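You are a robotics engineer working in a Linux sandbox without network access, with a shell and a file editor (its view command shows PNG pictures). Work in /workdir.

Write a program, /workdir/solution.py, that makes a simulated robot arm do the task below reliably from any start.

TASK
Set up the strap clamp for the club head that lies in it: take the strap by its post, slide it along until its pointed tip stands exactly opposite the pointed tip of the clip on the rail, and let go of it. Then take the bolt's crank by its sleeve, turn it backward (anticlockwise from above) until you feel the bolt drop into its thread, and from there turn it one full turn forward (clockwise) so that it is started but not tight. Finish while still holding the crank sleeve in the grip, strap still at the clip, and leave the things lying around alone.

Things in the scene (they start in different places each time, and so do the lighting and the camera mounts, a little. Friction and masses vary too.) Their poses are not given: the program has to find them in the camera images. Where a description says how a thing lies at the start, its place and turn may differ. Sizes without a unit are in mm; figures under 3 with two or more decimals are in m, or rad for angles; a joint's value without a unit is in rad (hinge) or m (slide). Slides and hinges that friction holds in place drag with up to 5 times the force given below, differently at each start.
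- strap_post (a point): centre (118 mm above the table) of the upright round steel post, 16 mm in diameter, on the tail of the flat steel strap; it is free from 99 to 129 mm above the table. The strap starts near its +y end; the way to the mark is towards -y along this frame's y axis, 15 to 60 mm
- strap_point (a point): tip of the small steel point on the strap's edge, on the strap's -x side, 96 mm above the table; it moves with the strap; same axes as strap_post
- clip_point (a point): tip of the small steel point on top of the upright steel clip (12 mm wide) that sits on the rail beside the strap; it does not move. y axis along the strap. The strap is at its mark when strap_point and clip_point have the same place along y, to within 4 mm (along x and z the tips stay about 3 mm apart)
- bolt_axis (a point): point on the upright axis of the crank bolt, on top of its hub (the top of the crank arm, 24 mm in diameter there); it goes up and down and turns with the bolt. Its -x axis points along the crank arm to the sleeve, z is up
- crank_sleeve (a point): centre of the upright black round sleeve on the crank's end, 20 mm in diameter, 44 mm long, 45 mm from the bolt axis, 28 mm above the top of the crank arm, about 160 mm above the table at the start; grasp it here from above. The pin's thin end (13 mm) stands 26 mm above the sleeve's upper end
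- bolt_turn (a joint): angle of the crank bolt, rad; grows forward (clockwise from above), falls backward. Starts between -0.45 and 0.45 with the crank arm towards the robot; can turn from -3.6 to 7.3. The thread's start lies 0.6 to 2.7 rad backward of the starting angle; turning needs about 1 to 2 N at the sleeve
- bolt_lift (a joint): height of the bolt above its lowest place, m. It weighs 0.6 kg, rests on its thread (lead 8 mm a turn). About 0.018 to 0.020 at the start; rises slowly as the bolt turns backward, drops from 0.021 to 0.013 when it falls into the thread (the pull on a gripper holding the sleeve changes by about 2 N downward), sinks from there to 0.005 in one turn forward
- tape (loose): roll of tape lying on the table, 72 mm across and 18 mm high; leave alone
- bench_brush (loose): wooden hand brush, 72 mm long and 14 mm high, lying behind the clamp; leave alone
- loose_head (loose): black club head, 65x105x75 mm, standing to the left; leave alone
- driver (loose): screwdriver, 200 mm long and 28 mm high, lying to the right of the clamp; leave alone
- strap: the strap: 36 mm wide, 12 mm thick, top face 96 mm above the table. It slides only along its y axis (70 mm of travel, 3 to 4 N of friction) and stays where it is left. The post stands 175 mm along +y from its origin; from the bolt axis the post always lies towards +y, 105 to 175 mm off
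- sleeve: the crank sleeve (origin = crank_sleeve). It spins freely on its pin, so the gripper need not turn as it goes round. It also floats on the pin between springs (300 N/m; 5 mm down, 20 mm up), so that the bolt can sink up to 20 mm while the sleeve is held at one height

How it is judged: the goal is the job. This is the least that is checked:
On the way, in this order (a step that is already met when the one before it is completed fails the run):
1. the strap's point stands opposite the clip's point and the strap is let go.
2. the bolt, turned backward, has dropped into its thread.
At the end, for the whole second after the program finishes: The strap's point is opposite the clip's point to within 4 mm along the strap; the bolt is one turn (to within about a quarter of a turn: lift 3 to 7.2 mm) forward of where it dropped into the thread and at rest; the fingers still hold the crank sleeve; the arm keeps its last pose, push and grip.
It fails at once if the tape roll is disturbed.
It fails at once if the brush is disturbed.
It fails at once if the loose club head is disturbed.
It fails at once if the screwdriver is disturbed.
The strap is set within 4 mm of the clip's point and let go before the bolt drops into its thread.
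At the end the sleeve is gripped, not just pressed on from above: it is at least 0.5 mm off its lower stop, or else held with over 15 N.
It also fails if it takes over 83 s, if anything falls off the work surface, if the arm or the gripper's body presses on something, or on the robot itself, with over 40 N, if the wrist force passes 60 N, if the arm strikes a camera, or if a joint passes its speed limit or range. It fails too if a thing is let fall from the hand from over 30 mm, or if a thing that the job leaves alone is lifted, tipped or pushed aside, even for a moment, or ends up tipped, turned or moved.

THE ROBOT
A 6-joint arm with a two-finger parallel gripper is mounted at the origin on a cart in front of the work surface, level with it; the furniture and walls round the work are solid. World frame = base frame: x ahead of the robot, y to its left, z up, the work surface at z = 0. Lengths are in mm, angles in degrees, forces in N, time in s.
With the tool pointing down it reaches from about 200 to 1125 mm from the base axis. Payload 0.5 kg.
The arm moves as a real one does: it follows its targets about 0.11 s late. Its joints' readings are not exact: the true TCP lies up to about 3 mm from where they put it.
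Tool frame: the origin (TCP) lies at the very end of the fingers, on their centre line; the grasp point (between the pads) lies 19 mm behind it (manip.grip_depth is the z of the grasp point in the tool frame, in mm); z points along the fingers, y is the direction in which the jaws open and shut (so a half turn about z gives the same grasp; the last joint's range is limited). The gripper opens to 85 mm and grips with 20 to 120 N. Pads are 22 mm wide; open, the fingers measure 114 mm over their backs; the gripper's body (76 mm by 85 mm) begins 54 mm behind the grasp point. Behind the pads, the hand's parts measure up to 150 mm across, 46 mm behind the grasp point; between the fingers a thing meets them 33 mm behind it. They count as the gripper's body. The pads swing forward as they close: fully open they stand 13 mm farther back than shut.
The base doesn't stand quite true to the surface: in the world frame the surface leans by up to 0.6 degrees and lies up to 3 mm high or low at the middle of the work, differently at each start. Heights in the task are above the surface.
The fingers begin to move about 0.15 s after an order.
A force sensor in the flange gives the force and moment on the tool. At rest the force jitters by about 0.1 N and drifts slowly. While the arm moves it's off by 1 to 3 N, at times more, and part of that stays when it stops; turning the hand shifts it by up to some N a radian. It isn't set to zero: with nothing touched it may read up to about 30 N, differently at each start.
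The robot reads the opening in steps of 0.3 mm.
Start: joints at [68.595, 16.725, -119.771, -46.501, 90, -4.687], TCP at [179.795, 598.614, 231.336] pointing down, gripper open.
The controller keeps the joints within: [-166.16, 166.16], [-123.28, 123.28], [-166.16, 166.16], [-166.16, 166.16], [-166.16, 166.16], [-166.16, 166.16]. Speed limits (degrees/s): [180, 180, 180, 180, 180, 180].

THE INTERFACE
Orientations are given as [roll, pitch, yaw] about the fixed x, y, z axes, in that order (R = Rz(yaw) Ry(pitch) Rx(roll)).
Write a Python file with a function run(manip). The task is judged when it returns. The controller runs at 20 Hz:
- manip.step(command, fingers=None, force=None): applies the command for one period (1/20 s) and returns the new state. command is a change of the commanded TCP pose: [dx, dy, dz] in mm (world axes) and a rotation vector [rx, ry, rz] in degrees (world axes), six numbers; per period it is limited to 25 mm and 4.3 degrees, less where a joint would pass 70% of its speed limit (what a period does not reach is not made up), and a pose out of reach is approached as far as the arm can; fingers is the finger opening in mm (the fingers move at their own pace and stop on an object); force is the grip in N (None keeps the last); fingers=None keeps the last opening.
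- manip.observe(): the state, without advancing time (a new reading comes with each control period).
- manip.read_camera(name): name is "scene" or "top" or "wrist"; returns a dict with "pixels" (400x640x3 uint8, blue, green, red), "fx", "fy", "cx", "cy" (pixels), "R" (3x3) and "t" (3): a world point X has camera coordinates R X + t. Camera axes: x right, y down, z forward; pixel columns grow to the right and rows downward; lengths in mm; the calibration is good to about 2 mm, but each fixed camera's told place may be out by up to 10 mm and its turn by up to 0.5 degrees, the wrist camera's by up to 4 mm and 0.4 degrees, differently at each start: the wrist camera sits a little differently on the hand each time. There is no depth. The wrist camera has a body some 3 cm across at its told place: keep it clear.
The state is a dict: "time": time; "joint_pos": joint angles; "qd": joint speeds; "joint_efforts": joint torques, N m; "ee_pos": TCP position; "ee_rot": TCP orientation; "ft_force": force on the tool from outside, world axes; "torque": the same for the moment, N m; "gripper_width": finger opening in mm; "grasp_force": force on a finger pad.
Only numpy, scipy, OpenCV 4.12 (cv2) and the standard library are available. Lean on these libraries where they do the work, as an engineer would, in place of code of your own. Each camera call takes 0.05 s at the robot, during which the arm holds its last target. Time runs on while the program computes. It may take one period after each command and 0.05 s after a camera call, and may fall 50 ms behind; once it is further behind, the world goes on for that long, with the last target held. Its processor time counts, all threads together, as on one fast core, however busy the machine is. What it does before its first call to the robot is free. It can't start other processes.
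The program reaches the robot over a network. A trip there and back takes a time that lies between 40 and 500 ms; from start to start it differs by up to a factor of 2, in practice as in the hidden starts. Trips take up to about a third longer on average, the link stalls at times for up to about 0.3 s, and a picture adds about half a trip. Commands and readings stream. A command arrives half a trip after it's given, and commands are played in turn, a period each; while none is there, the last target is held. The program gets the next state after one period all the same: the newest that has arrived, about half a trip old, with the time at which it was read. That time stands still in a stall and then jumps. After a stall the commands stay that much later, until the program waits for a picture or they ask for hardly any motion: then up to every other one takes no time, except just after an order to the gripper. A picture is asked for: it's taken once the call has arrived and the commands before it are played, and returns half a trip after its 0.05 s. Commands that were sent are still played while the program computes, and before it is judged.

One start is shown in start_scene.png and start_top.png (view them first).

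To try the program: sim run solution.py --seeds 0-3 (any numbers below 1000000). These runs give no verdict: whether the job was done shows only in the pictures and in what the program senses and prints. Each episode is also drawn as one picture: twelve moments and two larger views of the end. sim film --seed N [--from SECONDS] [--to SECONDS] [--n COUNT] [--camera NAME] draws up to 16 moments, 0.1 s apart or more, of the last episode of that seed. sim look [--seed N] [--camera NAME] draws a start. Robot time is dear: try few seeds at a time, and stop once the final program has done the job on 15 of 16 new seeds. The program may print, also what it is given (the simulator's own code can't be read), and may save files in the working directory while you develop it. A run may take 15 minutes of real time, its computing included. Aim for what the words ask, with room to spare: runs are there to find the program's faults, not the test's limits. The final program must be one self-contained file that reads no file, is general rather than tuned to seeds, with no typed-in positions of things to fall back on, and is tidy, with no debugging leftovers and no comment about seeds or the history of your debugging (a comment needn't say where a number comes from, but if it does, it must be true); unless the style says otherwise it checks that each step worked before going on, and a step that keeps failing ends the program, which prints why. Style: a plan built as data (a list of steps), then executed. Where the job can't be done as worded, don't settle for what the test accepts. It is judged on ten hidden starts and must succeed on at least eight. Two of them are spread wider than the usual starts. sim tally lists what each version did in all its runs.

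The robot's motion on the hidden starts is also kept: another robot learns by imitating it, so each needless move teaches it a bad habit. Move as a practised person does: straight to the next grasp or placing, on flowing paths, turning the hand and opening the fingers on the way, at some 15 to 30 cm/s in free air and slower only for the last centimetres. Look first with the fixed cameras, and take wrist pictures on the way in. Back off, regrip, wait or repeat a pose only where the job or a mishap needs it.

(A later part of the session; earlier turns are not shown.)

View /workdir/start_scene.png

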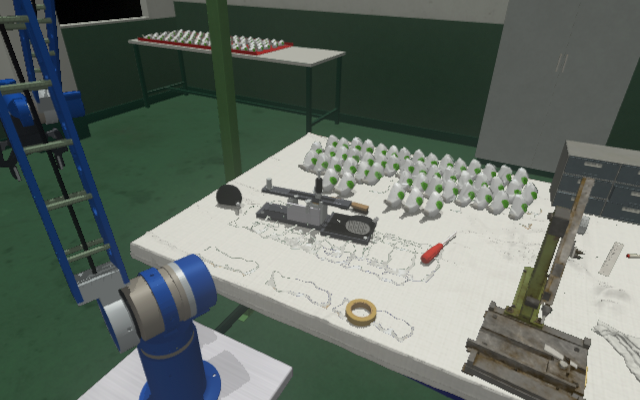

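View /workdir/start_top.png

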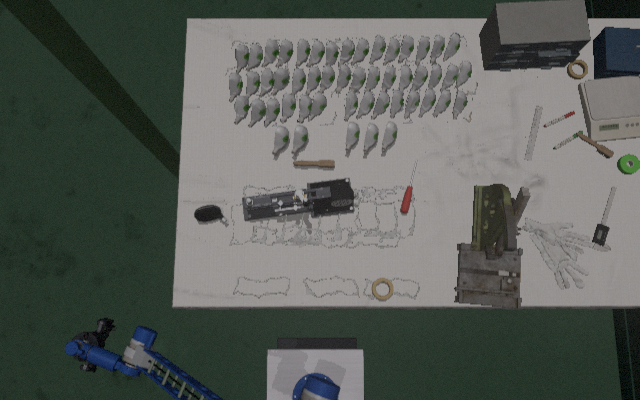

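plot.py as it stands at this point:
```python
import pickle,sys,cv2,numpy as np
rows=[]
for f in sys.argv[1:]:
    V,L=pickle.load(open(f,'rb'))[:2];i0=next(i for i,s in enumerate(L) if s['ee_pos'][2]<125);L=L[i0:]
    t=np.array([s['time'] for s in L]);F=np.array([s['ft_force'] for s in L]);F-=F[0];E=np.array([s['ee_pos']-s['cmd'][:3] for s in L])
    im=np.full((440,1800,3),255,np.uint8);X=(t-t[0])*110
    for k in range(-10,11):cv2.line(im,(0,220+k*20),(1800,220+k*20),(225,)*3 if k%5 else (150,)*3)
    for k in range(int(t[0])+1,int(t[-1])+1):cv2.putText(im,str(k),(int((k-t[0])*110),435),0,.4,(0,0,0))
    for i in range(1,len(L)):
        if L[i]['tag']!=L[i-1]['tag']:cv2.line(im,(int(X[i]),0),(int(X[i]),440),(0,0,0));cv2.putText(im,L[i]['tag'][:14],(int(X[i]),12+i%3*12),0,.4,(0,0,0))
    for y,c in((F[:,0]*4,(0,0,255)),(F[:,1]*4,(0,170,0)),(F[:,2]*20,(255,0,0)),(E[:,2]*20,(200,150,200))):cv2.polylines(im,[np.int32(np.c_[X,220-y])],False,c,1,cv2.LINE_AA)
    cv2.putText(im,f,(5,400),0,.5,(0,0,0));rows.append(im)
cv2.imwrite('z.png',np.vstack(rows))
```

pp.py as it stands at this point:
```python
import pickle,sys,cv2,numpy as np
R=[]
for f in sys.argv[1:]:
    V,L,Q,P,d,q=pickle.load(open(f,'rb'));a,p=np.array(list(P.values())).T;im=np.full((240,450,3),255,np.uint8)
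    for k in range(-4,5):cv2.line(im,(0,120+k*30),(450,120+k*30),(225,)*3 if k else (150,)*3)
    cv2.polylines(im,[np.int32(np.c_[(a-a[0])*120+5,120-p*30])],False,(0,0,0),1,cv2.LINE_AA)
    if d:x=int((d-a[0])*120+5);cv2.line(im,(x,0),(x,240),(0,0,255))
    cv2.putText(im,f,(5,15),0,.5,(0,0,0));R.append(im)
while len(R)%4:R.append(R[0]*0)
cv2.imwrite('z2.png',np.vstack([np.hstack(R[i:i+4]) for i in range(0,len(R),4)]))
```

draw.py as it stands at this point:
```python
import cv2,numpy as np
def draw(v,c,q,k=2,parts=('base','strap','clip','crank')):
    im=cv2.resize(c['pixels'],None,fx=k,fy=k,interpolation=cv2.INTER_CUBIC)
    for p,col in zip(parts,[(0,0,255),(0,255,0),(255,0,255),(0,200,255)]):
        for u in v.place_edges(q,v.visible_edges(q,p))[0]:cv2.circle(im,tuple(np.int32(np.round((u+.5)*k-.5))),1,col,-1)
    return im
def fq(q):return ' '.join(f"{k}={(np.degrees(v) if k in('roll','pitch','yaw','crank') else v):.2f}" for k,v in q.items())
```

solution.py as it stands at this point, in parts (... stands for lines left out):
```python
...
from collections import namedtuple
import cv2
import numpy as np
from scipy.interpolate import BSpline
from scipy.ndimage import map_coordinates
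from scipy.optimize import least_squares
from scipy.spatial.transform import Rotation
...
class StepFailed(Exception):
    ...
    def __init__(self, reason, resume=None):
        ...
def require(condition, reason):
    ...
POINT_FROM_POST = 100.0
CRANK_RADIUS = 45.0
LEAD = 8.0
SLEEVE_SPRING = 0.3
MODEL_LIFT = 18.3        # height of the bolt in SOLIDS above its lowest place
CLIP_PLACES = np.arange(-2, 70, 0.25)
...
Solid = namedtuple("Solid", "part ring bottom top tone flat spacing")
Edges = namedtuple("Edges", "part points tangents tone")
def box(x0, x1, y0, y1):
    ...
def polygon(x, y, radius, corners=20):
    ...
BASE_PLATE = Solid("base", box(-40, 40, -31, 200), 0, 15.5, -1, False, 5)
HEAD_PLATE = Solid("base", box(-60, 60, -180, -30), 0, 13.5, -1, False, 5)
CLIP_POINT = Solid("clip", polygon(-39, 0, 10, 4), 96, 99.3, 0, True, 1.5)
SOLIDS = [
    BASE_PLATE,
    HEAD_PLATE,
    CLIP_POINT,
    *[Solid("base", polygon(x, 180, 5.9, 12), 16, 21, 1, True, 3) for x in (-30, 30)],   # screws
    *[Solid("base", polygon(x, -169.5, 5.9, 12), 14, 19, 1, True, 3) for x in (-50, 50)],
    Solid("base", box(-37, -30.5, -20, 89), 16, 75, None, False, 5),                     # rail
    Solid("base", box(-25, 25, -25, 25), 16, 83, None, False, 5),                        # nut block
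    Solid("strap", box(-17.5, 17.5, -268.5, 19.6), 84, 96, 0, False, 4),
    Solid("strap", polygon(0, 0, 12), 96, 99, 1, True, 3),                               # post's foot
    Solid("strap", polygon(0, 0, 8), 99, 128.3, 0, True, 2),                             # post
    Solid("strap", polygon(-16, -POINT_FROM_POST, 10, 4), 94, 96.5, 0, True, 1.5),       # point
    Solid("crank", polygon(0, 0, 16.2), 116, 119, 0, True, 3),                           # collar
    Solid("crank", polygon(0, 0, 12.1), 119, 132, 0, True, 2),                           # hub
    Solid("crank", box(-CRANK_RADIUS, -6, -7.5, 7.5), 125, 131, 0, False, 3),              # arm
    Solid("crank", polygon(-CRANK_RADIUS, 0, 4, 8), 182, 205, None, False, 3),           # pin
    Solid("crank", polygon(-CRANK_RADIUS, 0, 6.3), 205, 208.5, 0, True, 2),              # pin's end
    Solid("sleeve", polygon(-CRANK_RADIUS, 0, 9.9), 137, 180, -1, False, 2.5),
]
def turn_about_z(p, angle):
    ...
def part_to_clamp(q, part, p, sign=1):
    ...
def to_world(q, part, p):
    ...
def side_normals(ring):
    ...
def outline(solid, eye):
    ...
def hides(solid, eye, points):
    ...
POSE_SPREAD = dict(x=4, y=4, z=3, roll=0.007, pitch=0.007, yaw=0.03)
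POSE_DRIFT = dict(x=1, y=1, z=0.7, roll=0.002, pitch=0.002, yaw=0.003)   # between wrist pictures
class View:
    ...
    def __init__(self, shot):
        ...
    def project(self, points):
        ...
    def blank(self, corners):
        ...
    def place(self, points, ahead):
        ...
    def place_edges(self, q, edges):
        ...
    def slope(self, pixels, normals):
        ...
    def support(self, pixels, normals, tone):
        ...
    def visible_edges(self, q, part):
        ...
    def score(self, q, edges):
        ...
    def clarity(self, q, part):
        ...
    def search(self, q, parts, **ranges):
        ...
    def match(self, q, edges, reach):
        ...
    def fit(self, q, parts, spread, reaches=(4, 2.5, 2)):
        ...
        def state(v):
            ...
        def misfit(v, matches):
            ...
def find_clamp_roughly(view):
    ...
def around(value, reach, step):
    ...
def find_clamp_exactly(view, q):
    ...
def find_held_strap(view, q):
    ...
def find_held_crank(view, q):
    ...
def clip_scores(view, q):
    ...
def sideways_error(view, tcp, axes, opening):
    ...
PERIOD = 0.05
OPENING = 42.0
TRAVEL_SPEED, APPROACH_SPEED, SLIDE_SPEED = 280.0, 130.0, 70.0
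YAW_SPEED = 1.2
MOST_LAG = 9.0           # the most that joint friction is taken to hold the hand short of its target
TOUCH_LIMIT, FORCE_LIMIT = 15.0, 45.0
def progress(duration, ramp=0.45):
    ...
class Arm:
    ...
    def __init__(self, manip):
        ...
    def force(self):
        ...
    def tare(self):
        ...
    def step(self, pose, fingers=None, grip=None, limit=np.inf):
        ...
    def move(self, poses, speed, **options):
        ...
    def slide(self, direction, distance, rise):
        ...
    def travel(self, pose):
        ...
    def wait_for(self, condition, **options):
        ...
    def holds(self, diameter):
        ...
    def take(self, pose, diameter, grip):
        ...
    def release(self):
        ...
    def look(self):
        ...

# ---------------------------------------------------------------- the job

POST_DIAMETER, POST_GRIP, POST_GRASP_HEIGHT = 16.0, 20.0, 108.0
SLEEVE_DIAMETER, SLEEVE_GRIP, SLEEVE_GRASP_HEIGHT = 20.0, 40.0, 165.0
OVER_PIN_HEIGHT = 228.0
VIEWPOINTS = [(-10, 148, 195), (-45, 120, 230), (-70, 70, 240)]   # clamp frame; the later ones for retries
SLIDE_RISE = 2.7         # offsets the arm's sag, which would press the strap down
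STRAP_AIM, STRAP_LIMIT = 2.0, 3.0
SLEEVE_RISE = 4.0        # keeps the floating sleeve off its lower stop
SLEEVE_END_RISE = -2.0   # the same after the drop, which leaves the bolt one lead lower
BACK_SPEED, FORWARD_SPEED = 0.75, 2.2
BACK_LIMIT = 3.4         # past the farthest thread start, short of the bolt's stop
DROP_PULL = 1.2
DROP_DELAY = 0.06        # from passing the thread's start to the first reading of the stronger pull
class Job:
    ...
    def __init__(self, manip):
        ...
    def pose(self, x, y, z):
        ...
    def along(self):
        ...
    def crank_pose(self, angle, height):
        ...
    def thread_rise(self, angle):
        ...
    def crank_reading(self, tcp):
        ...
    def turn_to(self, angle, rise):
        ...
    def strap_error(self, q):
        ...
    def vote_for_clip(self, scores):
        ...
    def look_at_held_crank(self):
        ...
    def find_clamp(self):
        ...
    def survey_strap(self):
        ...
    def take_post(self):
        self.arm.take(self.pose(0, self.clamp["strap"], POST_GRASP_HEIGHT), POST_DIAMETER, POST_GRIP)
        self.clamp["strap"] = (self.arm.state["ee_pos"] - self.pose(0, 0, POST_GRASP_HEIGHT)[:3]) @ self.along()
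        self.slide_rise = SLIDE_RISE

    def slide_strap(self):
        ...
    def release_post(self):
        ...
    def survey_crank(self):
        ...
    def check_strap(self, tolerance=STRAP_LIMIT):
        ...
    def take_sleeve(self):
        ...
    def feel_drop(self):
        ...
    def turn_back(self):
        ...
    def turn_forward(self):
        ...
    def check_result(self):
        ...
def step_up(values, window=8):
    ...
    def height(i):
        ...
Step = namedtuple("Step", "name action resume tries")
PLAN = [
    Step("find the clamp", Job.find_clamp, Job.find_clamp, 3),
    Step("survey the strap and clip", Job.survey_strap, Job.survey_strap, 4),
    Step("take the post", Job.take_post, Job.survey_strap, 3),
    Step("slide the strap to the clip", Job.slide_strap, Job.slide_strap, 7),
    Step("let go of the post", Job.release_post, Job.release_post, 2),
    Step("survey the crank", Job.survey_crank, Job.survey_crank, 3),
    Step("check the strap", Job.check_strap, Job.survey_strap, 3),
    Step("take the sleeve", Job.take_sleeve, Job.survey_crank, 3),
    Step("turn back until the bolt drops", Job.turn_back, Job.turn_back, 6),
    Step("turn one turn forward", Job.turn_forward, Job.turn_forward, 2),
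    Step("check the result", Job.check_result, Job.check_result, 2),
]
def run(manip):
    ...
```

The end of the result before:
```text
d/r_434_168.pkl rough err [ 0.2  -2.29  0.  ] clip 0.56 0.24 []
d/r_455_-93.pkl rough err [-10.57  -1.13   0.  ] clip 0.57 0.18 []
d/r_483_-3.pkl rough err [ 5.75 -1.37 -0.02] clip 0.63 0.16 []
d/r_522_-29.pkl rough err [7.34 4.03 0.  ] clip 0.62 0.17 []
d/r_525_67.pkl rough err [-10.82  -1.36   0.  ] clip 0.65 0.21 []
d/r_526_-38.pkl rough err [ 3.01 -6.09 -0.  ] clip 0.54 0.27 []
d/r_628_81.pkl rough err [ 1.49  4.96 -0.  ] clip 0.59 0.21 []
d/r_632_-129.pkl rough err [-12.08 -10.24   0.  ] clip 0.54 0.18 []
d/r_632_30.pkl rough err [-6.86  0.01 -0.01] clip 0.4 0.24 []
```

```bash
cd /workdir; sim run solution.py --seeds 1000-1007
```

```text
seed 1000: ran (17.82 s, 0.57 s of it while the program computed)
  peaks (forces smoothed over 0.04 s; joint_speed as a share of its limit): {'wrist_N': 8.95, 'joint_speed': 0.18}
  printed:
    Done: strap -0.1 mm from the clip; bolt 1.00 turns past the drop, about 4.2 mm above its lowest place.
seed 1001: ran (18.33 s, 0.58 s of it while the program computed)
  peaks (forces smoothed over 0.04 s; joint_speed as a share of its limit): {'wrist_N': 29.64, 'joint_speed': 0.19}
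  printed:
    Done: strap +0.5 mm from the clip; bolt 0.98 turns past the drop, about 5.2 mm above its lowest place.
seed 1002: ran (17.94 s, 0.58 s of it while the program computed)
  peaks (forces smoothed over 0.04 s; joint_speed as a share of its limit): {'wrist_N': 8.18, 'joint_speed': 0.2}
  printed:
    Done: strap +0.1 mm from the clip; bolt 0.99 turns past the drop, about 5.0 mm above its lowest place.
seed 1003: ran (17.73 s, 0.57 s of it while the program computed)
  peaks (forces smoothed over 0.04 s; joint_speed as a share of its limit): {'wrist_N': 12.55, 'joint_speed': 0.19}
  printed:
    Done: strap +1.0 mm from the clip; bolt 0.99 turns past the drop, about 4.8 mm above its lowest place.
seed 1004: ran (17.85 s, 0.58 s of it while the program computed)
  peaks (forces smoothed over 0.04 s; joint_speed as a share of its limit): {'wrist_N': 8.93, 'joint_speed': 0.18}
  printed:
    Done: strap -0.8 mm from the clip; bolt 0.99 turns past the drop, about 4.4 mm above its lowest place.
seed 1005: ran (17.11 s, 0.59 s of it while the program computed)
  peaks (forces smoothed over 0.04 s; joint_speed as a share of its limit): {'wrist_N': 13.25, 'joint_speed': 0.17}
  printed:
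    Done: strap +1.0 mm from the clip; bolt 1.00 turns past the drop, about 3.3 mm above its lowest place.
seed 1006: ran (17.89 s, 0.55 s of it while the program computed)
  peaks (forces smoothed over 0.04 s; joint_speed as a share of its limit): {'wrist_N': 11.01, 'joint_speed': 0.16}
  printed:
    Done: strap -1.3 mm from the clip; bolt 1.00 turns past the drop, about 4.7 mm above its lowest place.
seed 1007: ran (17.17 s, 0.58 s of it while the program computed)
  peaks (forces smoothed over 0.04 s; joint_speed as a share of its limit): {'wrist_N': 8.5, 'joint_speed': 0.18}
  printed:
    Done: strap +0.6 mm from the clip; bolt 0.99 turns past the drop, about 5.1 mm above its lowest place.
seed 1000 drawn, picture: /workdir/pics/film_22_1000.png
seed 1001 drawn, picture: /workdir/pics/film_22_1001.png
seed 1002 drawn, picture: /workdir/pics/film_22_1002.png
seed 1003 drawn, picture: /workdir/pics/film_22_1003.png
seed 1004 drawn, picture: /workdir/pics/film_22_1004.png
seed 1005 drawn, picture: /workdir/pics/film_22_1005.png
seed 1006 drawn, picture: /workdir/pics/film_22_1006.png
seed 1007 drawn, picture: /workdir/pics/film_22_1007.png
8 run
```

```bash
cd /workdir; cat solution.py dbg.py > dev.py; sim run dev.py --seeds 1001; sim run dev.py --seeds 1005; F=$(ls -tr d/r_*|tail -2); python3 plot.py $F; python3 pp.py $F; python3 - $F <<'E'
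from solution import *
from draw import *
import sys,pickle
R=[cv2.imread('z.png'),cv2.imread('z2.png')]
for f in sys.argv[1:]:
    V,L,Q,P,d,qf=pickle.load(open(f,'rb'));L=[s for s in L if s['tag']!='survey_strap'];F=np.array([s['ft_force']-L[0]['ft_force'] for s in L]);i=np.linalg.norm(F,axis=1).argmax();print(L[i]['tag'],F[i])
    for n,q in Q:print(n,fq(q))
    R.append(np.hstack([draw(View(c),c,q,1)[40:,20:620] for (c,s),(n,q) in zip(V[-3:],Q[-3:])]))
cv2.imwrite('z.png',np.vstack(R))
E
```

View /workdir/z.png

View /workdir/pics/film_22_1005.png

```text
seed 1001: ran (18.43 s, 0.69 s of it while the program computed)
  peaks (forces smoothed over 0.04 s; joint_speed as a share of its limit): {'wrist_N': 29.54, 'joint_speed': 0.19}
  printed:
    Done: strap +0.7 mm from the clip; bolt 0.98 turns past the drop, about 5.1 mm above its lowest place.
    d/r_617_-93.pkl yaw 13 lat 0.24 clip 20.5 straperr [49.2, 0.9, 1.2, 0.6, 0.7] lift [0.9, -4.9, -13.2] start -0.39 drop+ 1.79 over 0.20 top 3.2
seed 1001 drawn, picture: /workdir/pics/film_23_1001.png
1 run
seed 1005: ran (17.22 s, 0.7 s of it while the program computed)
  peaks (forces smoothed over 0.04 s; joint_speed as a share of its limit): {'wrist_N': 12.93, 'joint_speed': 0.17}
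  printed:
    Done: strap +0.9 mm from the clip; bolt 1.00 turns past the drop, about 3.3 mm above its lowest place.
    d/r_605_-32.pkl yaw 5 lat 0.22 clip 25.0 straperr [38.5, 0.9, 1.3, 0.8, 0.9] lift [0.9, -6.7, -15.0] start 0.30 drop+ 1.46 over 0.21 top 2.7
seed 1005 drawn, picture: /workdir/pics/film_24_1005.png
1 run
slide_strap [ 19.11782024   8.04749622 -24.71798215]
find_clamp_exactly x=617.41 y=-93.41 z=-4.99 roll=0.17 pitch=0.71 yaw=12.74 strap=169.69 clip=60.00 crank=-19.76 lift=0.58 sleeve=1.16
find_held_strap x=617.69 y=-93.28 z=-4.55 roll=0.09 pitch=0.74 yaw=12.73 strap=121.38 clip=20.75 crank=-19.76 lift=0.58 sleeve=1.16
find_clamp_exactly x=616.63 y=-93.36 z=-4.72 roll=0.45 pitch=0.57 yaw=12.67 strap=121.73 clip=20.50 crank=-22.52 lift=0.91 sleeve=0.17
find_held_crank x=616.35 y=-93.28 z=-4.25 roll=0.34 pitch=0.91 yaw=12.76 strap=121.13 clip=20.50 crank=91.42 lift=-4.94 sleeve=5.38
find_held_crank x=616.34 y=-93.31 z=-4.34 roll=0.36 pitch=0.87 yaw=12.76 strap=121.23 clip=20.50 crank=-272.22 lift=-13.15 sleeve=-8.73
slide_strap [-4.70481749  3.69461607 12.67780366]
find_clamp_exactly x=605.28 y=-32.59 z=-2.86 roll=0.37 pitch=-0.22 yaw=4.79 strap=163.55 clip=60.00 crank=19.01 lift=1.85 sleeve=-0.80
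find_held_strap x=604.63 y=-32.58 z=-3.02 roll=0.25 pitch=0.01 yaw=4.83 strap=125.93 clip=25.00 crank=19.01 lift=1.85 sleeve=-0.80
find_clamp_exactly x=604.95 y=-32.07 z=-2.24 roll=0.59 pitch=0.03 yaw=4.79 strap=126.29 clip=25.00 crank=17.22 lift=0.87 sleeve=-1.70
find_held_crank x=604.71 y=-31.86 z=-1.63 roll=0.46 pitch=0.20 yaw=4.81 strap=125.85 clip=25.00 crank=113.10 lift=-6.73 sleeve=5.88
find_held_crank x=604.50 y=-32.16 z=-1.48 roll=0.51 pitch=0.16 yaw=4.81 strap=125.92 clip=25.00 crank=-258.31 lift=-14.95 sleeve=-8.84
```

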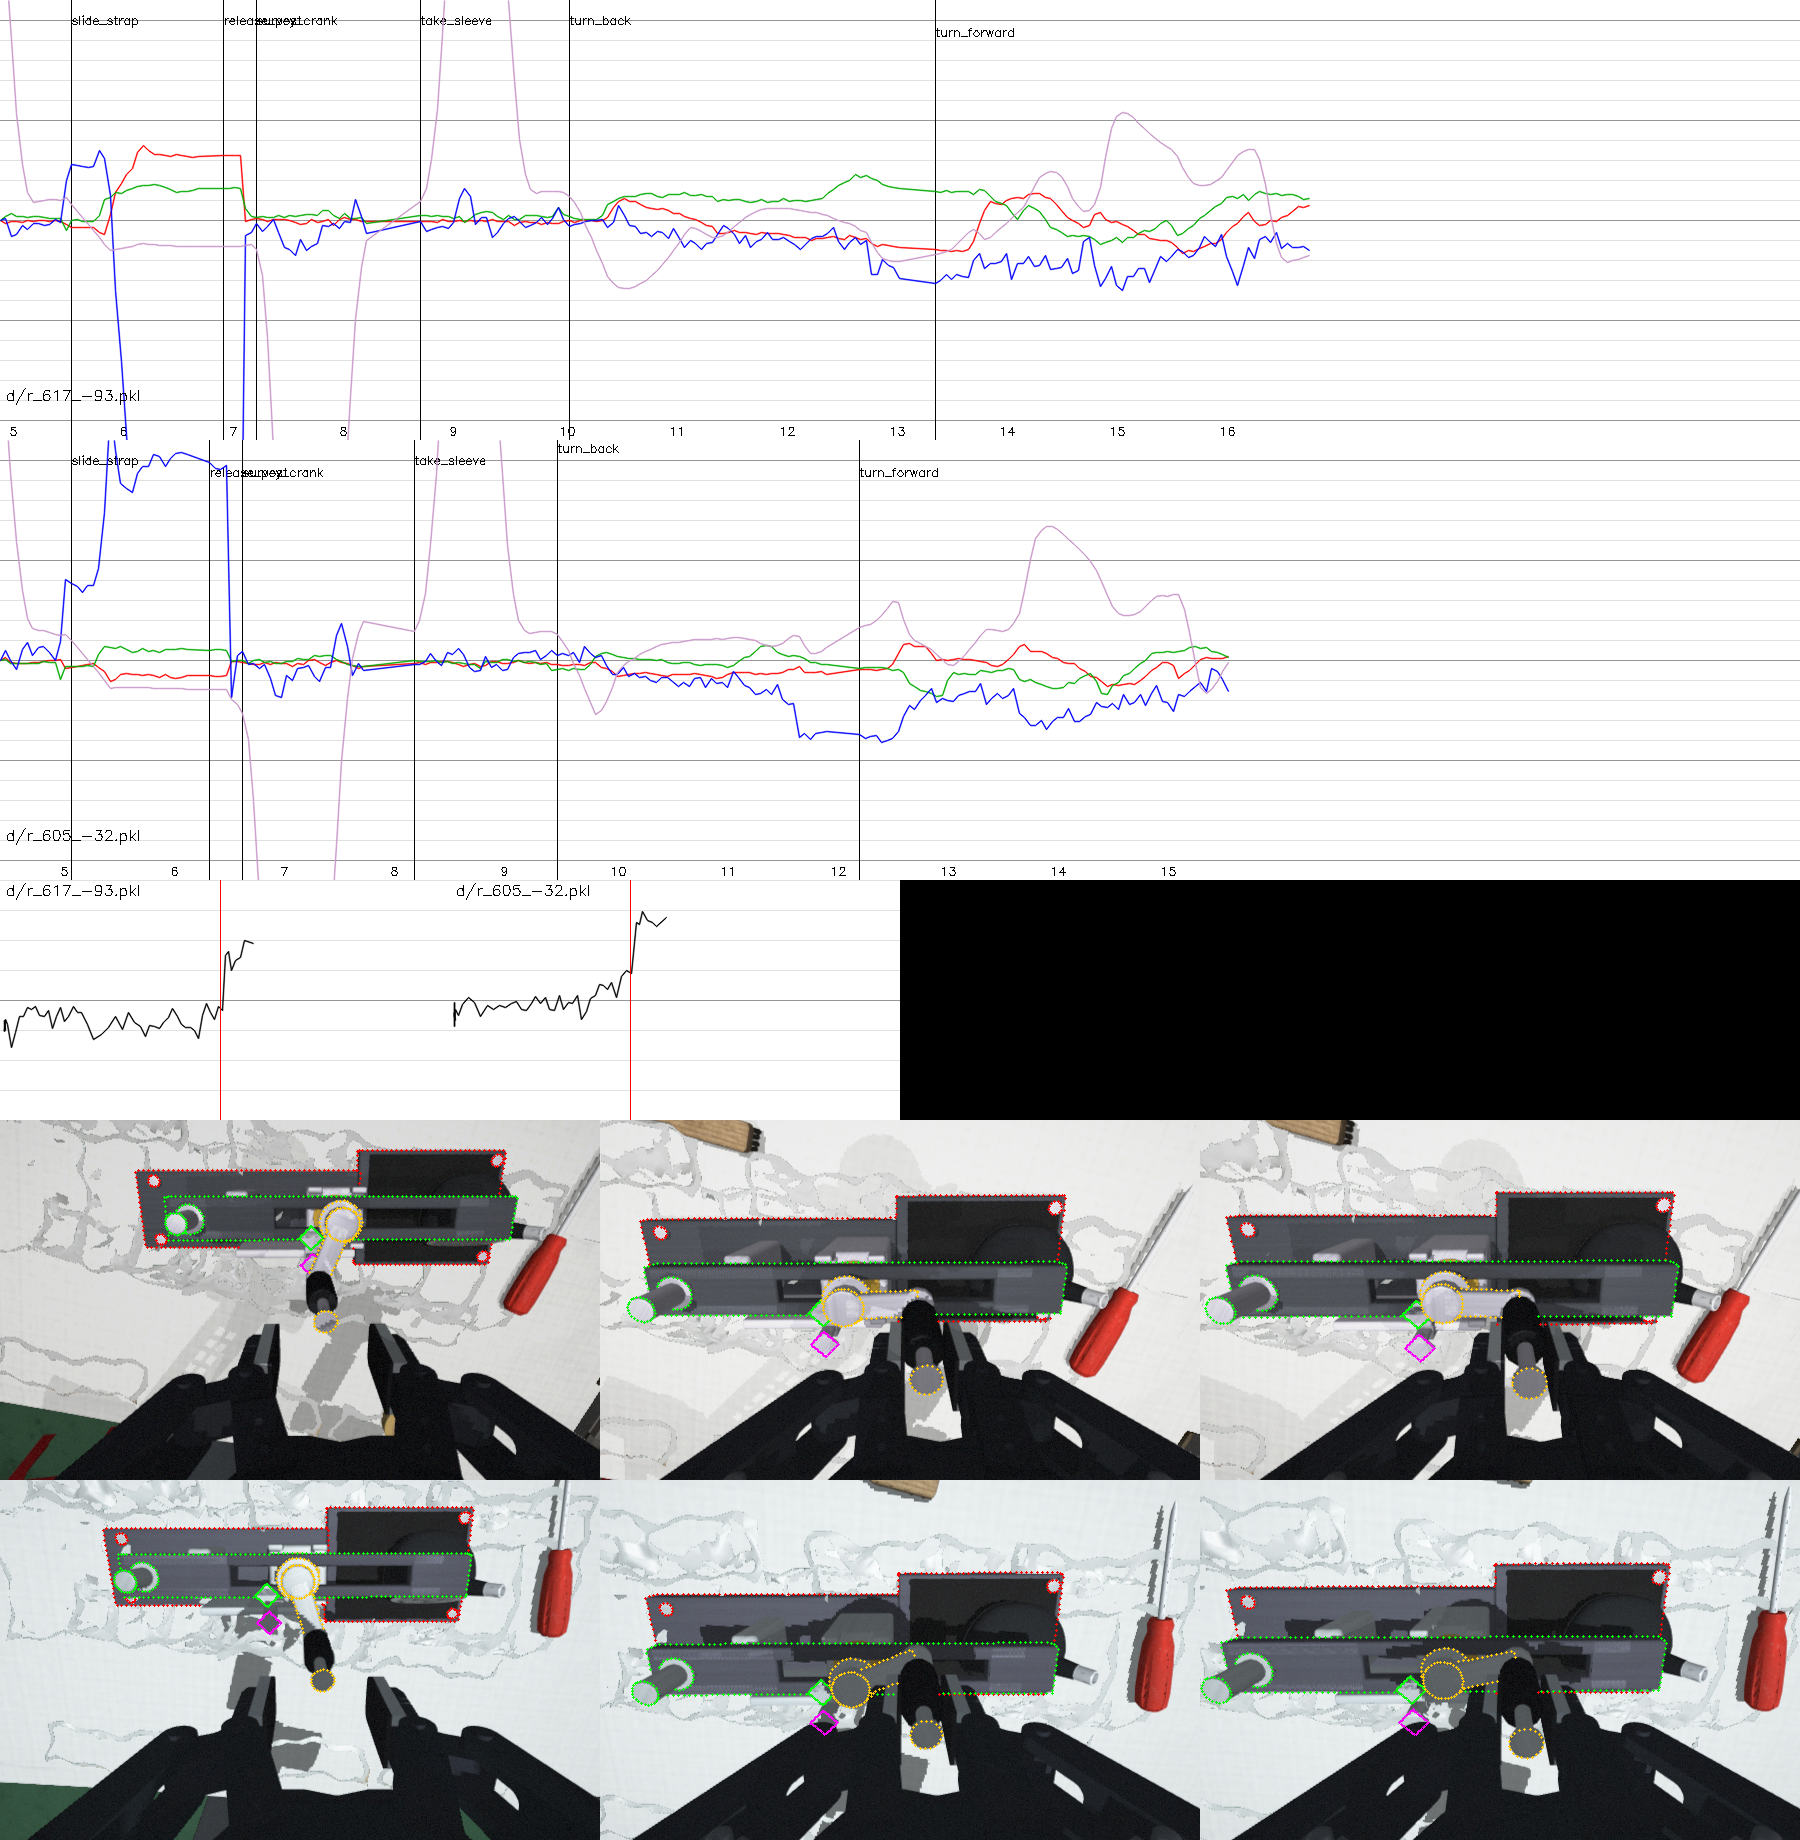

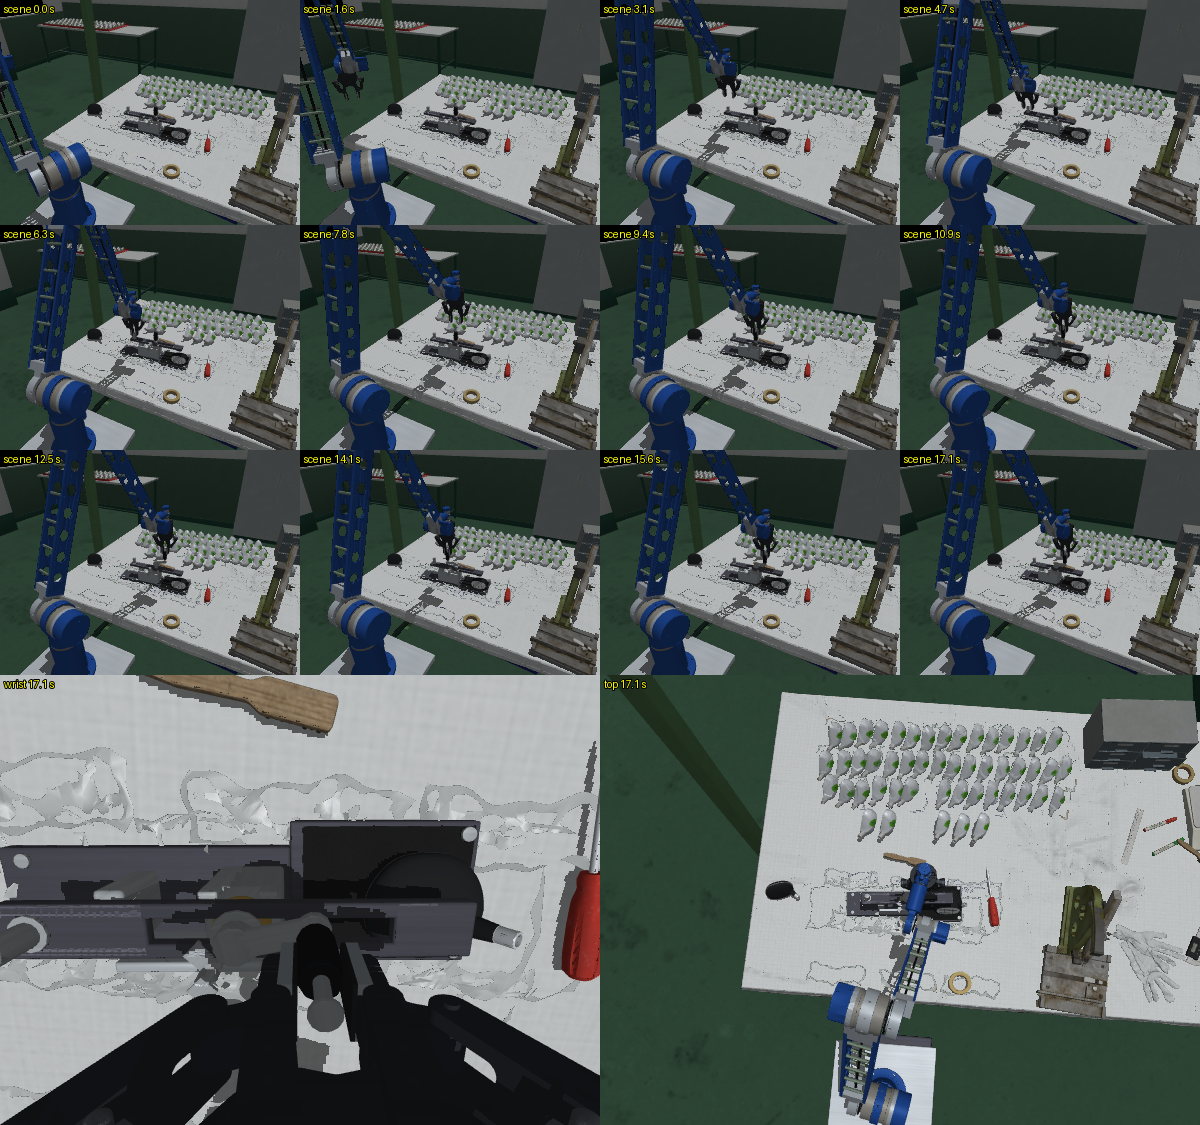

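```bash
cd /workdir; python3 - <<'E'
s=open('solution.py').read()
def rep(a,b):
    global s
    assert s.count(a)==1,a
    s=s.replace(a,b)
rep("SLIDE_RISE = 2.7         # offsets the arm's sag, which would press the strap down","SLIDE_RISE = 2.7, 0.3    # offsets the arm's sag on the strap: sliding towards its base, and away")
rep('''        self.slide_rise = SLIDE_RISE
''','''        outward = self.along()[:2] @ self.arm.target[:2] / np.linalg.norm(self.arm.target[:2])
        self.slide_rise = np.interp(outward, [-0.08, 0.08], SLIDE_RISE)
''')
open('solution.py','w').write(s)
E
sim run solution.py --seeds 1001; sim run solution.py --seeds 14
```

```text
seed 1001: ran (18.33 s, 0.58 s of it while the program computed)
  peaks (forces smoothed over 0.04 s; joint_speed as a share of its limit): {'wrist_N': 29.64, 'joint_speed': 0.19}
  printed:
    Done: strap +0.5 mm from the clip; bolt 0.98 turns past the drop, about 5.2 mm above its lowest place.
seed 1001 drawn, picture: /workdir/pics/film_25_1001.png
1 run
seed 14: ran (19.27 s, 0.57 s of it while the program computed)
  peaks (forces smoothed over 0.04 s; joint_speed as a share of its limit): {'wrist_N': 30.41, 'joint_speed': 0.17}
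  printed:
    Done: strap +0.5 mm from the clip; bolt 0.97 turns past the drop, about 4.5 mm above its lowest place.
seed 14 drawn, picture: /workdir/pics/film_26_14.png
1 run
```

```bash
cd /workdir; sed -i 's/outward = self.along()/outward = -self.along()/' solution.py; sim run solution.py --seeds 1001; sim run solution.py --seeds 14
```

```text
seed 1001: ran (18.32 s, 0.57 s of it while the program computed)
  peaks (forces smoothed over 0.04 s; joint_speed as a share of its limit): {'wrist_N': 12.55, 'joint_speed': 0.19}
  printed:
    Done: strap +0.2 mm from the clip; bolt 0.98 turns past the drop, about 5.3 mm above its lowest place.
seed 1001 drawn, picture: /workdir/pics/film_27_1001.png
1 run
seed 14: ran (19.25 s, 0.57 s of it while the program computed)
  peaks (forces smoothed over 0.04 s; joint_speed as a share of its limit): {'wrist_N': 16.95, 'joint_speed': 0.17}
  printed:
    Done: strap +1.1 mm from the clip; bolt 0.97 turns past the drop, about 5.2 mm above its lowest place.
seed 14 drawn, picture: /workdir/pics/film_28_14.png
1 run
```

```bash
cd /workdir; sim run solution.py --seeds 2000-2007 | grep -v 'printed:'; sim run solution.py --seeds 2008-2015 | grep -v 'printed:'; python3 -c "
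import cv2,glob,numpy as np
I=[cv2.resize(cv2.imread(glob.glob(f'pics/film_*_{s}.png')[0])[675:,:600],None,fx=.8,fy=.8,interpolation=cv2.INTER_AREA) for s in range(2000,2016)]
cv2.imwrite('z.png',np.vstack([np.hstack(I[i:i+4]) for i in range(0,16,4)]))"; sim tally; sed -n 1,85p solution.py
```

View /workdir/z.png

```text
seed 2000: ran (17.07 s, 0.59 s of it while the program computed)
  peaks (forces smoothed over 0.04 s; joint_speed as a share of its limit): {'wrist_N': 8.07, 'joint_speed': 0.21}
    Done: strap +0.9 mm from the clip; bolt 1.00 turns past the drop, about 4.1 mm above its lowest place.
seed 2001: ran (18.97 s, 0.54 s of it while the program computed)
  peaks (forces smoothed over 0.04 s; joint_speed as a share of its limit): {'wrist_N': 10.94, 'joint_speed': 0.22}
    Done: strap +0.5 mm from the clip; bolt 0.99 turns past the drop, about 6.0 mm above its lowest place.
seed 2002: ran (18.35 s, 0.62 s of it while the program computed)
  peaks (forces smoothed over 0.04 s; joint_speed as a share of its limit): {'wrist_N': 8.97, 'joint_speed': 0.15}
    Done: strap +0.6 mm from the clip; bolt 0.98 turns past the drop, about 4.5 mm above its lowest place.
seed 2003: ran (18.25 s, 0.61 s of it while the program computed)
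  peaks (forces smoothed over 0.04 s; joint_speed as a share of its limit): {'wrist_N': 15.0, 'joint_speed': 0.21}
    Trying again to slide the strap to the clip: the strap's point is -4.3 mm from the clip's.
    Done: strap -0.5 mm from the clip; bolt 0.98 turns past the drop, about 5.3 mm above its lowest place.
seed 2004: ran (18.96 s, 0.61 s of it while the program computed)
  peaks (forces smoothed over 0.04 s; joint_speed as a share of its limit): {'wrist_N': 12.22, 'joint_speed': 0.17}
    Done: strap -1.0 mm from the clip; bolt 0.99 turns past the drop, about 3.9 mm above its lowest place.
seed 2005: ran (18.51 s, 0.59 s of it while the program computed)
  peaks (forces smoothed over 0.04 s; joint_speed as a share of its limit): {'wrist_N': 9.71, 'joint_speed': 0.19}
    Done: strap +0.5 mm from the clip; bolt 1.00 turns past the drop, about 4.5 mm above its lowest place.
seed 2006: ran (17.52 s, 0.59 s of it while the program computed)
  peaks (forces smoothed over 0.04 s; joint_speed as a share of its limit): {'wrist_N': 11.93, 'joint_speed': 0.19}
    Done: strap +0.9 mm from the clip; bolt 1.00 turns past the drop, about 4.6 mm above its lowest place.
seed 2007: ran (16.92 s, 0.62 s of it while the program computed)
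  peaks (forces smoothed over 0.04 s; joint_speed as a share of its limit): {'wrist_N': 11.17, 'joint_speed': 0.16}
    Done: strap +0.9 mm from the clip; bolt 1.00 turns past the drop, about 5.9 mm above its lowest place.
seed 2000 drawn, picture: /workdir/pics/film_36_2000.png
seed 2001 drawn, picture: /workdir/pics/film_36_2001.png
seed 2002 drawn, picture: /workdir/pics/film_36_2002.png
seed 2003 drawn, picture: /workdir/pics/film_36_2003.png
seed 2004 drawn, picture: /workdir/pics/film_36_2004.png
seed 2005 drawn, picture: /workdir/pics/film_36_2005.png
seed 2006 drawn, picture: /workdir/pics/film_36_2006.png
seed 2007 drawn, picture: /workdir/pics/film_36_2007.png
8 run
seed 2008: ran (18.26 s, 0.6 s of it while the program computed)
  peaks (forces smoothed over 0.04 s; joint_speed as a share of its limit): {'wrist_N': 8.26, 'joint_speed': 0.18}
    Done: strap +0.4 mm from the clip; bolt 0.99 turns past the drop, about 4.8 mm above its lowest place.
seed 2009: ran (16.68 s, 0.6 s of it while the program computed)
  peaks (forces smoothed over 0.04 s; joint_speed as a share of its limit): {'wrist_N': 11.25, 'joint_speed': 0.19}
    Done: strap -1.8 mm from the clip; bolt 1.00 turns past the drop, about 5.2 mm above its lowest place.
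seed 2010: ran (18.79 s, 0.61 s of it while the program computed)
  peaks (forces smoothed over 0.04 s; joint_speed as a share of its limit): {'wrist_N': 11.98, 'joint_speed': 0.15}
    Done: strap -2.0 mm from the clip; bolt 0.99 turns past the drop, about 4.4 mm above its lowest place.
seed 2011: ran (19.18 s, 0.57 s of it while the program computed)
  peaks (forces smoothed over 0.04 s; joint_speed as a share of its limit): {'wrist_N': 9.14, 'joint_speed': 0.17}
    Done: strap +0.4 mm from the clip; bolt 0.99 turns past the drop, about 5.1 mm above its lowest place.
seed 2012: ran (17.72 s, 0.6 s of it while the program computed)
  peaks (forces smoothed over 0.04 s; joint_speed as a share of its limit): {'wrist_N': 9.27, 'joint_speed': 0.23}
    Done: strap +1.1 mm from the clip; bolt 0.98 turns past the drop, about 4.2 mm above its lowest place.
seed 2013: ran (18.19 s, 0.57 s of it while the program computed)
  peaks (forces smoothed over 0.04 s; joint_speed as a share of its limit): {'wrist_N': 10.12, 'joint_speed': 0.2}
    Done: strap -0.2 mm from the clip; bolt 0.99 turns past the drop, about 4.9 mm above its lowest place.
seed 2014: ran (18.71 s, 0.58 s of it while the program computed)
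  peaks (forces smoothed over 0.04 s; joint_speed as a share of its limit): {'wrist_N': 11.44, 'joint_speed': 0.16}
    Done: strap -0.5 mm from the clip; bolt 1.00 turns past the drop, about 5.0 mm above its lowest place.
seed 2015: ran (17.96 s, 0.58 s of it while the program computed)
  peaks (forces smoothed over 0.04 s; joint_speed as a share of its limit): {'wrist_N': 11.83, 'joint_speed': 0.16}
    Done: strap +1.1 mm from the clip; bolt 0.99 turns past the drop, about 5.8 mm above its lowest place.
seed 2008 drawn, picture: /workdir/pics/film_44_2008.png
seed 2009 drawn, picture: /workdir/pics/film_44_2009.png
seed 2010 drawn, picture: /workdir/pics/film_44_2010.png
seed 2011 drawn, picture: /workdir/pics/film_44_2011.png
seed 2012 drawn, picture: /workdir/pics/film_44_2012.png
seed 2013 drawn, picture: /workdir/pics/film_44_2013.png
seed 2014 drawn, picture: /workdir/pics/film_44_2014.png
seed 2015 drawn, picture: /workdir/pics/film_44_2015.png
8 run
version 1, p0.py: 1 runs, on seeds 0; peak wrist force 0 N, highest fall 0 mm, largest shift of a thing to be left alone 0 mm
version 2, p1.py: 1 runs, on seeds 0; peak wrist force 1 N, highest fall 0 mm, largest shift of a thing to be left alone 0 mm
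version 3, p2.py: 3 runs, on seeds 1-3; peak wrist force 34 N, highest fall 0 mm, largest shift of a thing to be left alone 0 mm
version 4, dev.py: 4 runs, on seeds 4-7; peak wrist force 19 N, highest fall 0 mm, largest shift of a thing to be left alone 0 mm
version 5, dev.py: 4 runs, on seeds 8-11; peak wrist force 12 N, highest fall 0 mm, largest shift of a thing to be left alone 0 mm
version 6, dev_faults.py: 1 runs, on seeds 25; peak wrist force 14 N, highest fall 0 mm, largest shift of a thing to be left alone 0 mm
version 7, solution.py: 8 runs, on seeds 1000-1007; peak wrist force 30 N, highest fall 0 mm, largest shift of a thing to be left alone 0 mm
version 8, dev.py: 2 runs, on seeds 1001,1005; peak wrist force 30 N, highest fall 0 mm, largest shift of a thing to be left alone 0 mm
version 9, solution.py: 2 runs, on seeds 14,1001; peak wrist force 30 N, highest fall 0 mm, largest shift of a thing to be left alone 0 mm
version 10, solution.py as it stands: 18 runs, on seeds 14,1001,2000-2015; peak wrist force 17 N, highest fall 0 mm, largest shift of a thing to be left alone 0 mm
"""Set a strap clamp: slide the strap to the clip, then start the crank bolt in its thread.

The clamp is found roughly in the top camera, then exactly by fitting an edge model of it to
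wrist pictures taken on the way in. The bolt's drop is felt with the wrist force sensor.
Units are mm, rad, N and s.
"""
from collections import namedtuple

import cv2
import numpy as np
from scipy.interpolate import BSpline
from scipy.ndimage import map_coordinates
from scipy.optimize import least_squares
from scipy.spatial.transform import Rotation

cv2.setNumThreads(1)


class StepFailed(Exception):
    """A step of the plan did not work; the message says why, resume may name the action to go back to."""

    def __init__(self, reason, resume=None):
        super().__init__(reason)
        self.resume = resume


def require(condition, reason):
    if not condition:
        raise StepFailed(reason)


# ---------------------------------------------------------------- model of the clamp
# Clamp frame: origin on the table under the bolt axis, y along the strap towards the post.
# A clamp state is a dict: the frame's pose (x, y, z, roll, pitch, yaw), the y of the strap's
# post (strap), the y of the clip (clip), the crank's anticlockwise turn from -x (crank), and
# the heights of the crank (lift) and of its floating sleeve (sleeve) over those in SOLIDS.

POINT_FROM_POST = 100.0
CRANK_RADIUS = 45.0
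LEAD = 8.0
SLEEVE_SPRING = 0.3
MODEL_LIFT = 18.3        # height of the bolt in SOLIDS above its lowest place
CLIP_PLACES = np.arange(-2, 70, 0.25)

# An upright convex prism. tone: -1 darker than what lies behind it, +1 lighter, 0 either,
# None if it only hides other things. flat: it is known by the rim of its top face alone.
Solid = namedtuple("Solid", "part ring bottom top tone flat spacing")
Edges = namedtuple("Edges", "part points tangents tone")


def box(x0, x1, y0, y1):
    return np.array([[x0, y0], [x1, y0], [x1, y1], [x0, y1]], float)


def polygon(x, y, radius, corners=20):
    a = np.arange(corners) * 2 * np.pi / corners
    return np.c_[x + radius * np.cos(a), y + radius * np.sin(a)]


BASE_PLATE = Solid("base", box(-40, 40, -31, 200), 0, 15.5, -1, False, 5)
HEAD_PLATE = Solid("base", box(-60, 60, -180, -30), 0, 13.5, -1, False, 5)
CLIP_POINT = Solid("clip", polygon(-39, 0, 10, 4), 96, 99.3, 0, True, 1.5)
SOLIDS = [
    BASE_PLATE,
    HEAD_PLATE,
    CLIP_POINT,
    *[Solid("base", polygon(x, 180, 5.9, 12), 16, 21, 1, True, 3) for x in (-30, 30)],   # screws
    *[Solid("base", polygon(x, -169.5, 5.9, 12), 14, 19, 1, True, 3) for x in (-50, 50)],
    Solid("base", box(-37, -30.5, -20, 89), 16, 75, None, False, 5),                     # rail
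    Solid("base", box(-25, 25, -25, 25), 16, 83, None, False, 5),                        # nut block
    Solid("strap", box(-17.5, 17.5, -268.5, 19.6), 84, 96, 0, False, 4),
    Solid("strap", polygon(0, 0, 12), 96, 99, 1, True, 3),                               # post's foot
    Solid("strap", polygon(0, 0, 8), 99, 128.3, 0, True, 2),                             # post
    Solid("strap", polygon(-16, -POINT_FROM_POST, 10, 4), 94, 96.5, 0, True, 1.5),       # point
    Solid("crank", polygon(0, 0, 16.2), 116, 119, 0, True, 3),                           # collar
    Solid("crank", polygon(0, 0, 12.1), 119, 132, 0, True, 2),                           # hub
    Solid("crank", box(-CRANK_RADIUS, -6, -7.5, 7.5), 125, 131, 0, False, 3),              # arm
    Solid("crank", polygon(-CRANK_RADIUS, 0, 4, 8), 182, 205, None, False, 3),           # pin
    Solid("crank", polygon(-CRANK_RADIUS, 0, 6.3), 205, 208.5, 0, True, 2),              # pin's end
    Solid("sleeve", polygon(-CRANK_RADIUS, 0, 9.9), 137, 180, -1, False, 2.5),
]


def turn_about_z(p, angle):
    c, s = np.cos(angle), np.sin(angle)
```

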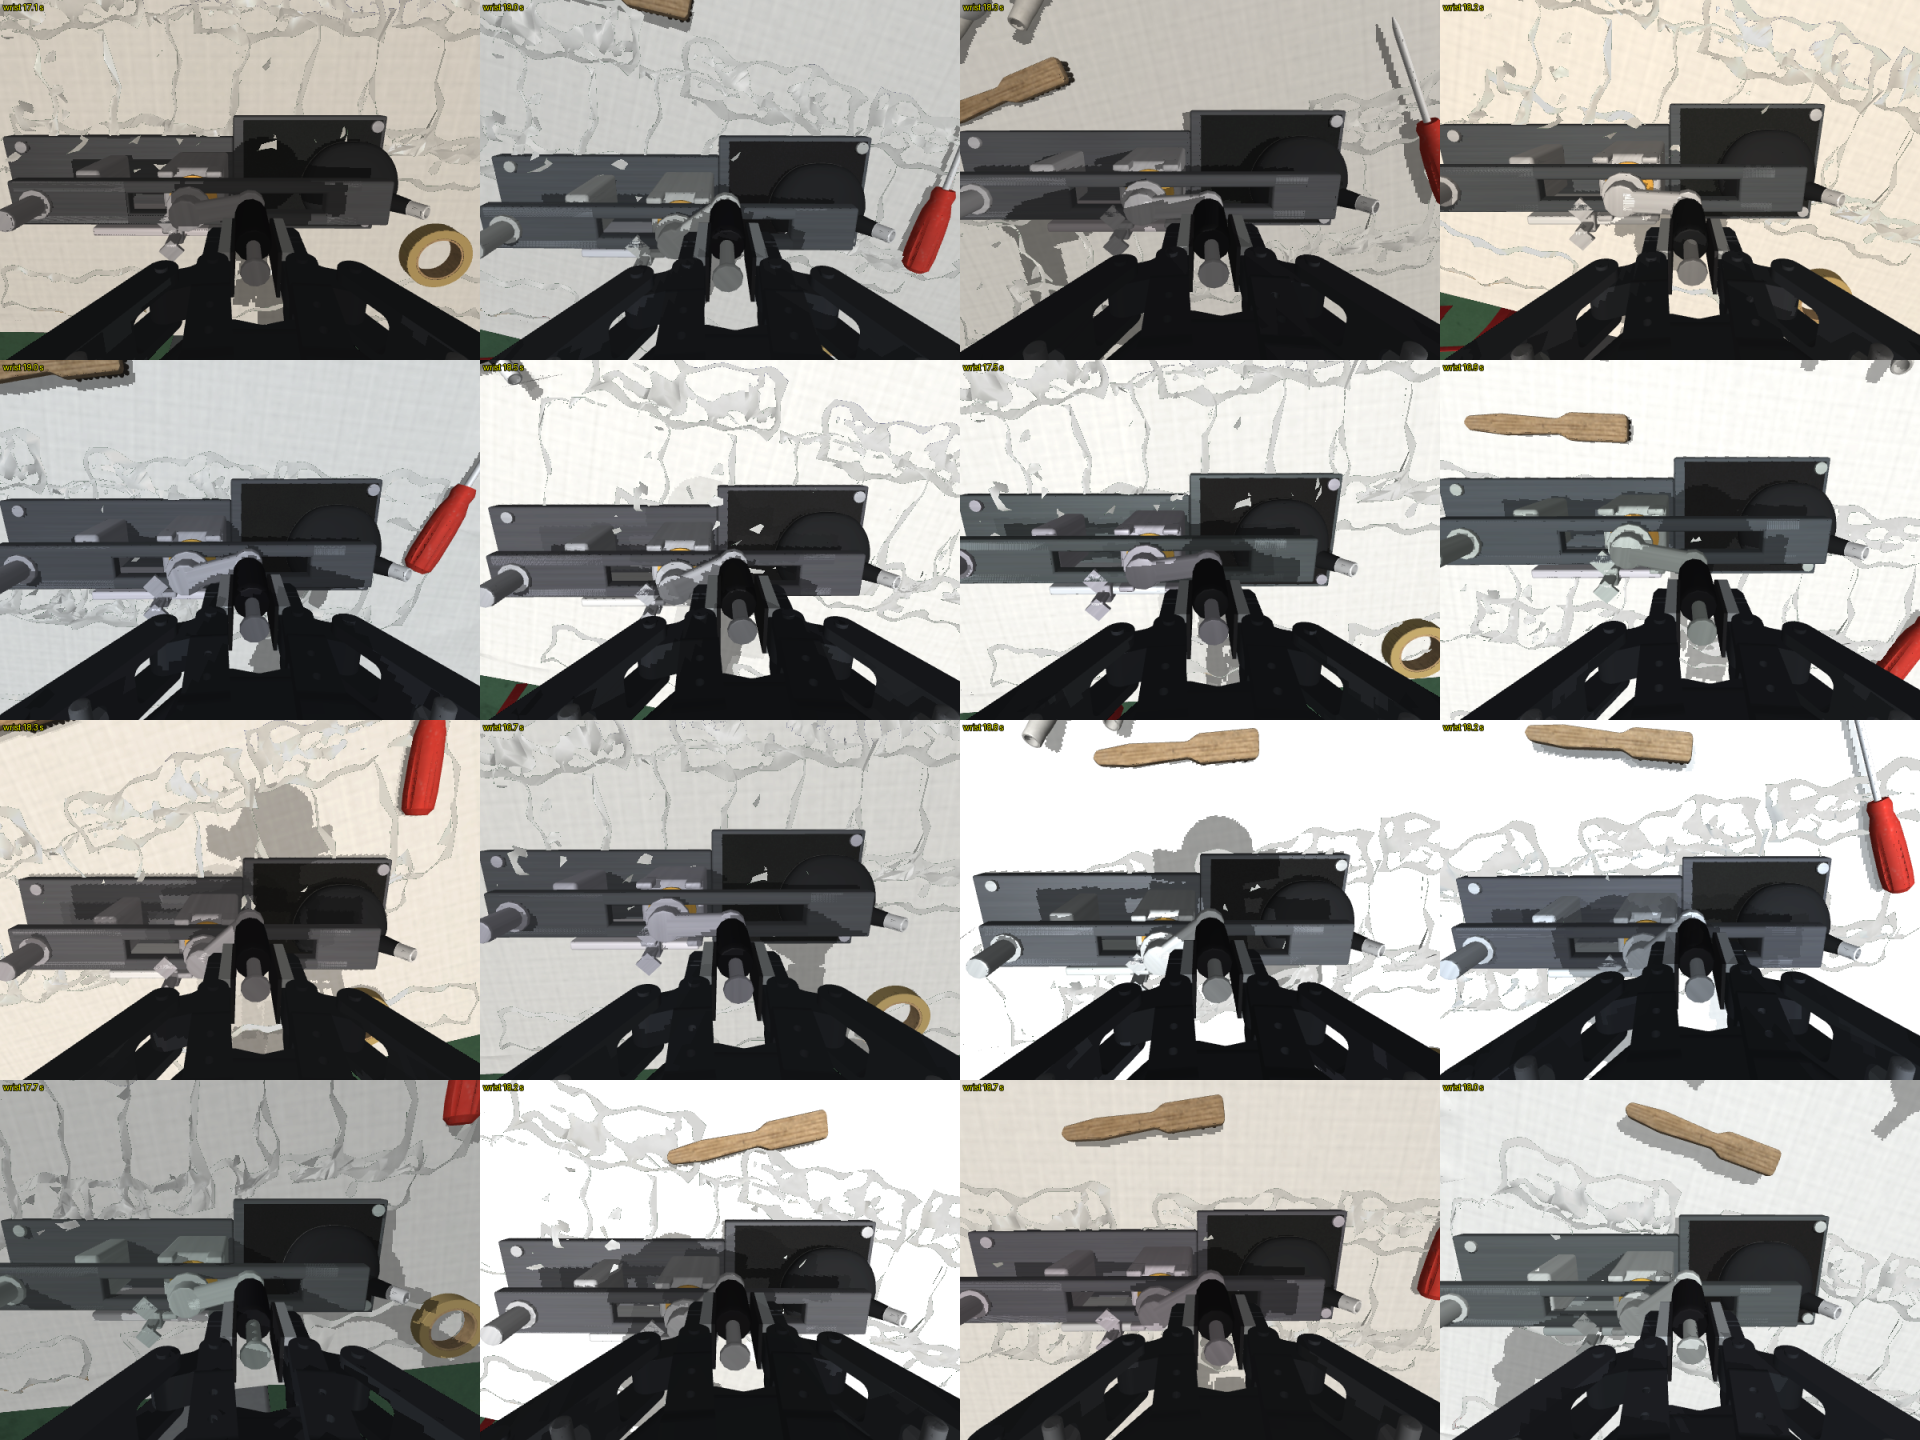

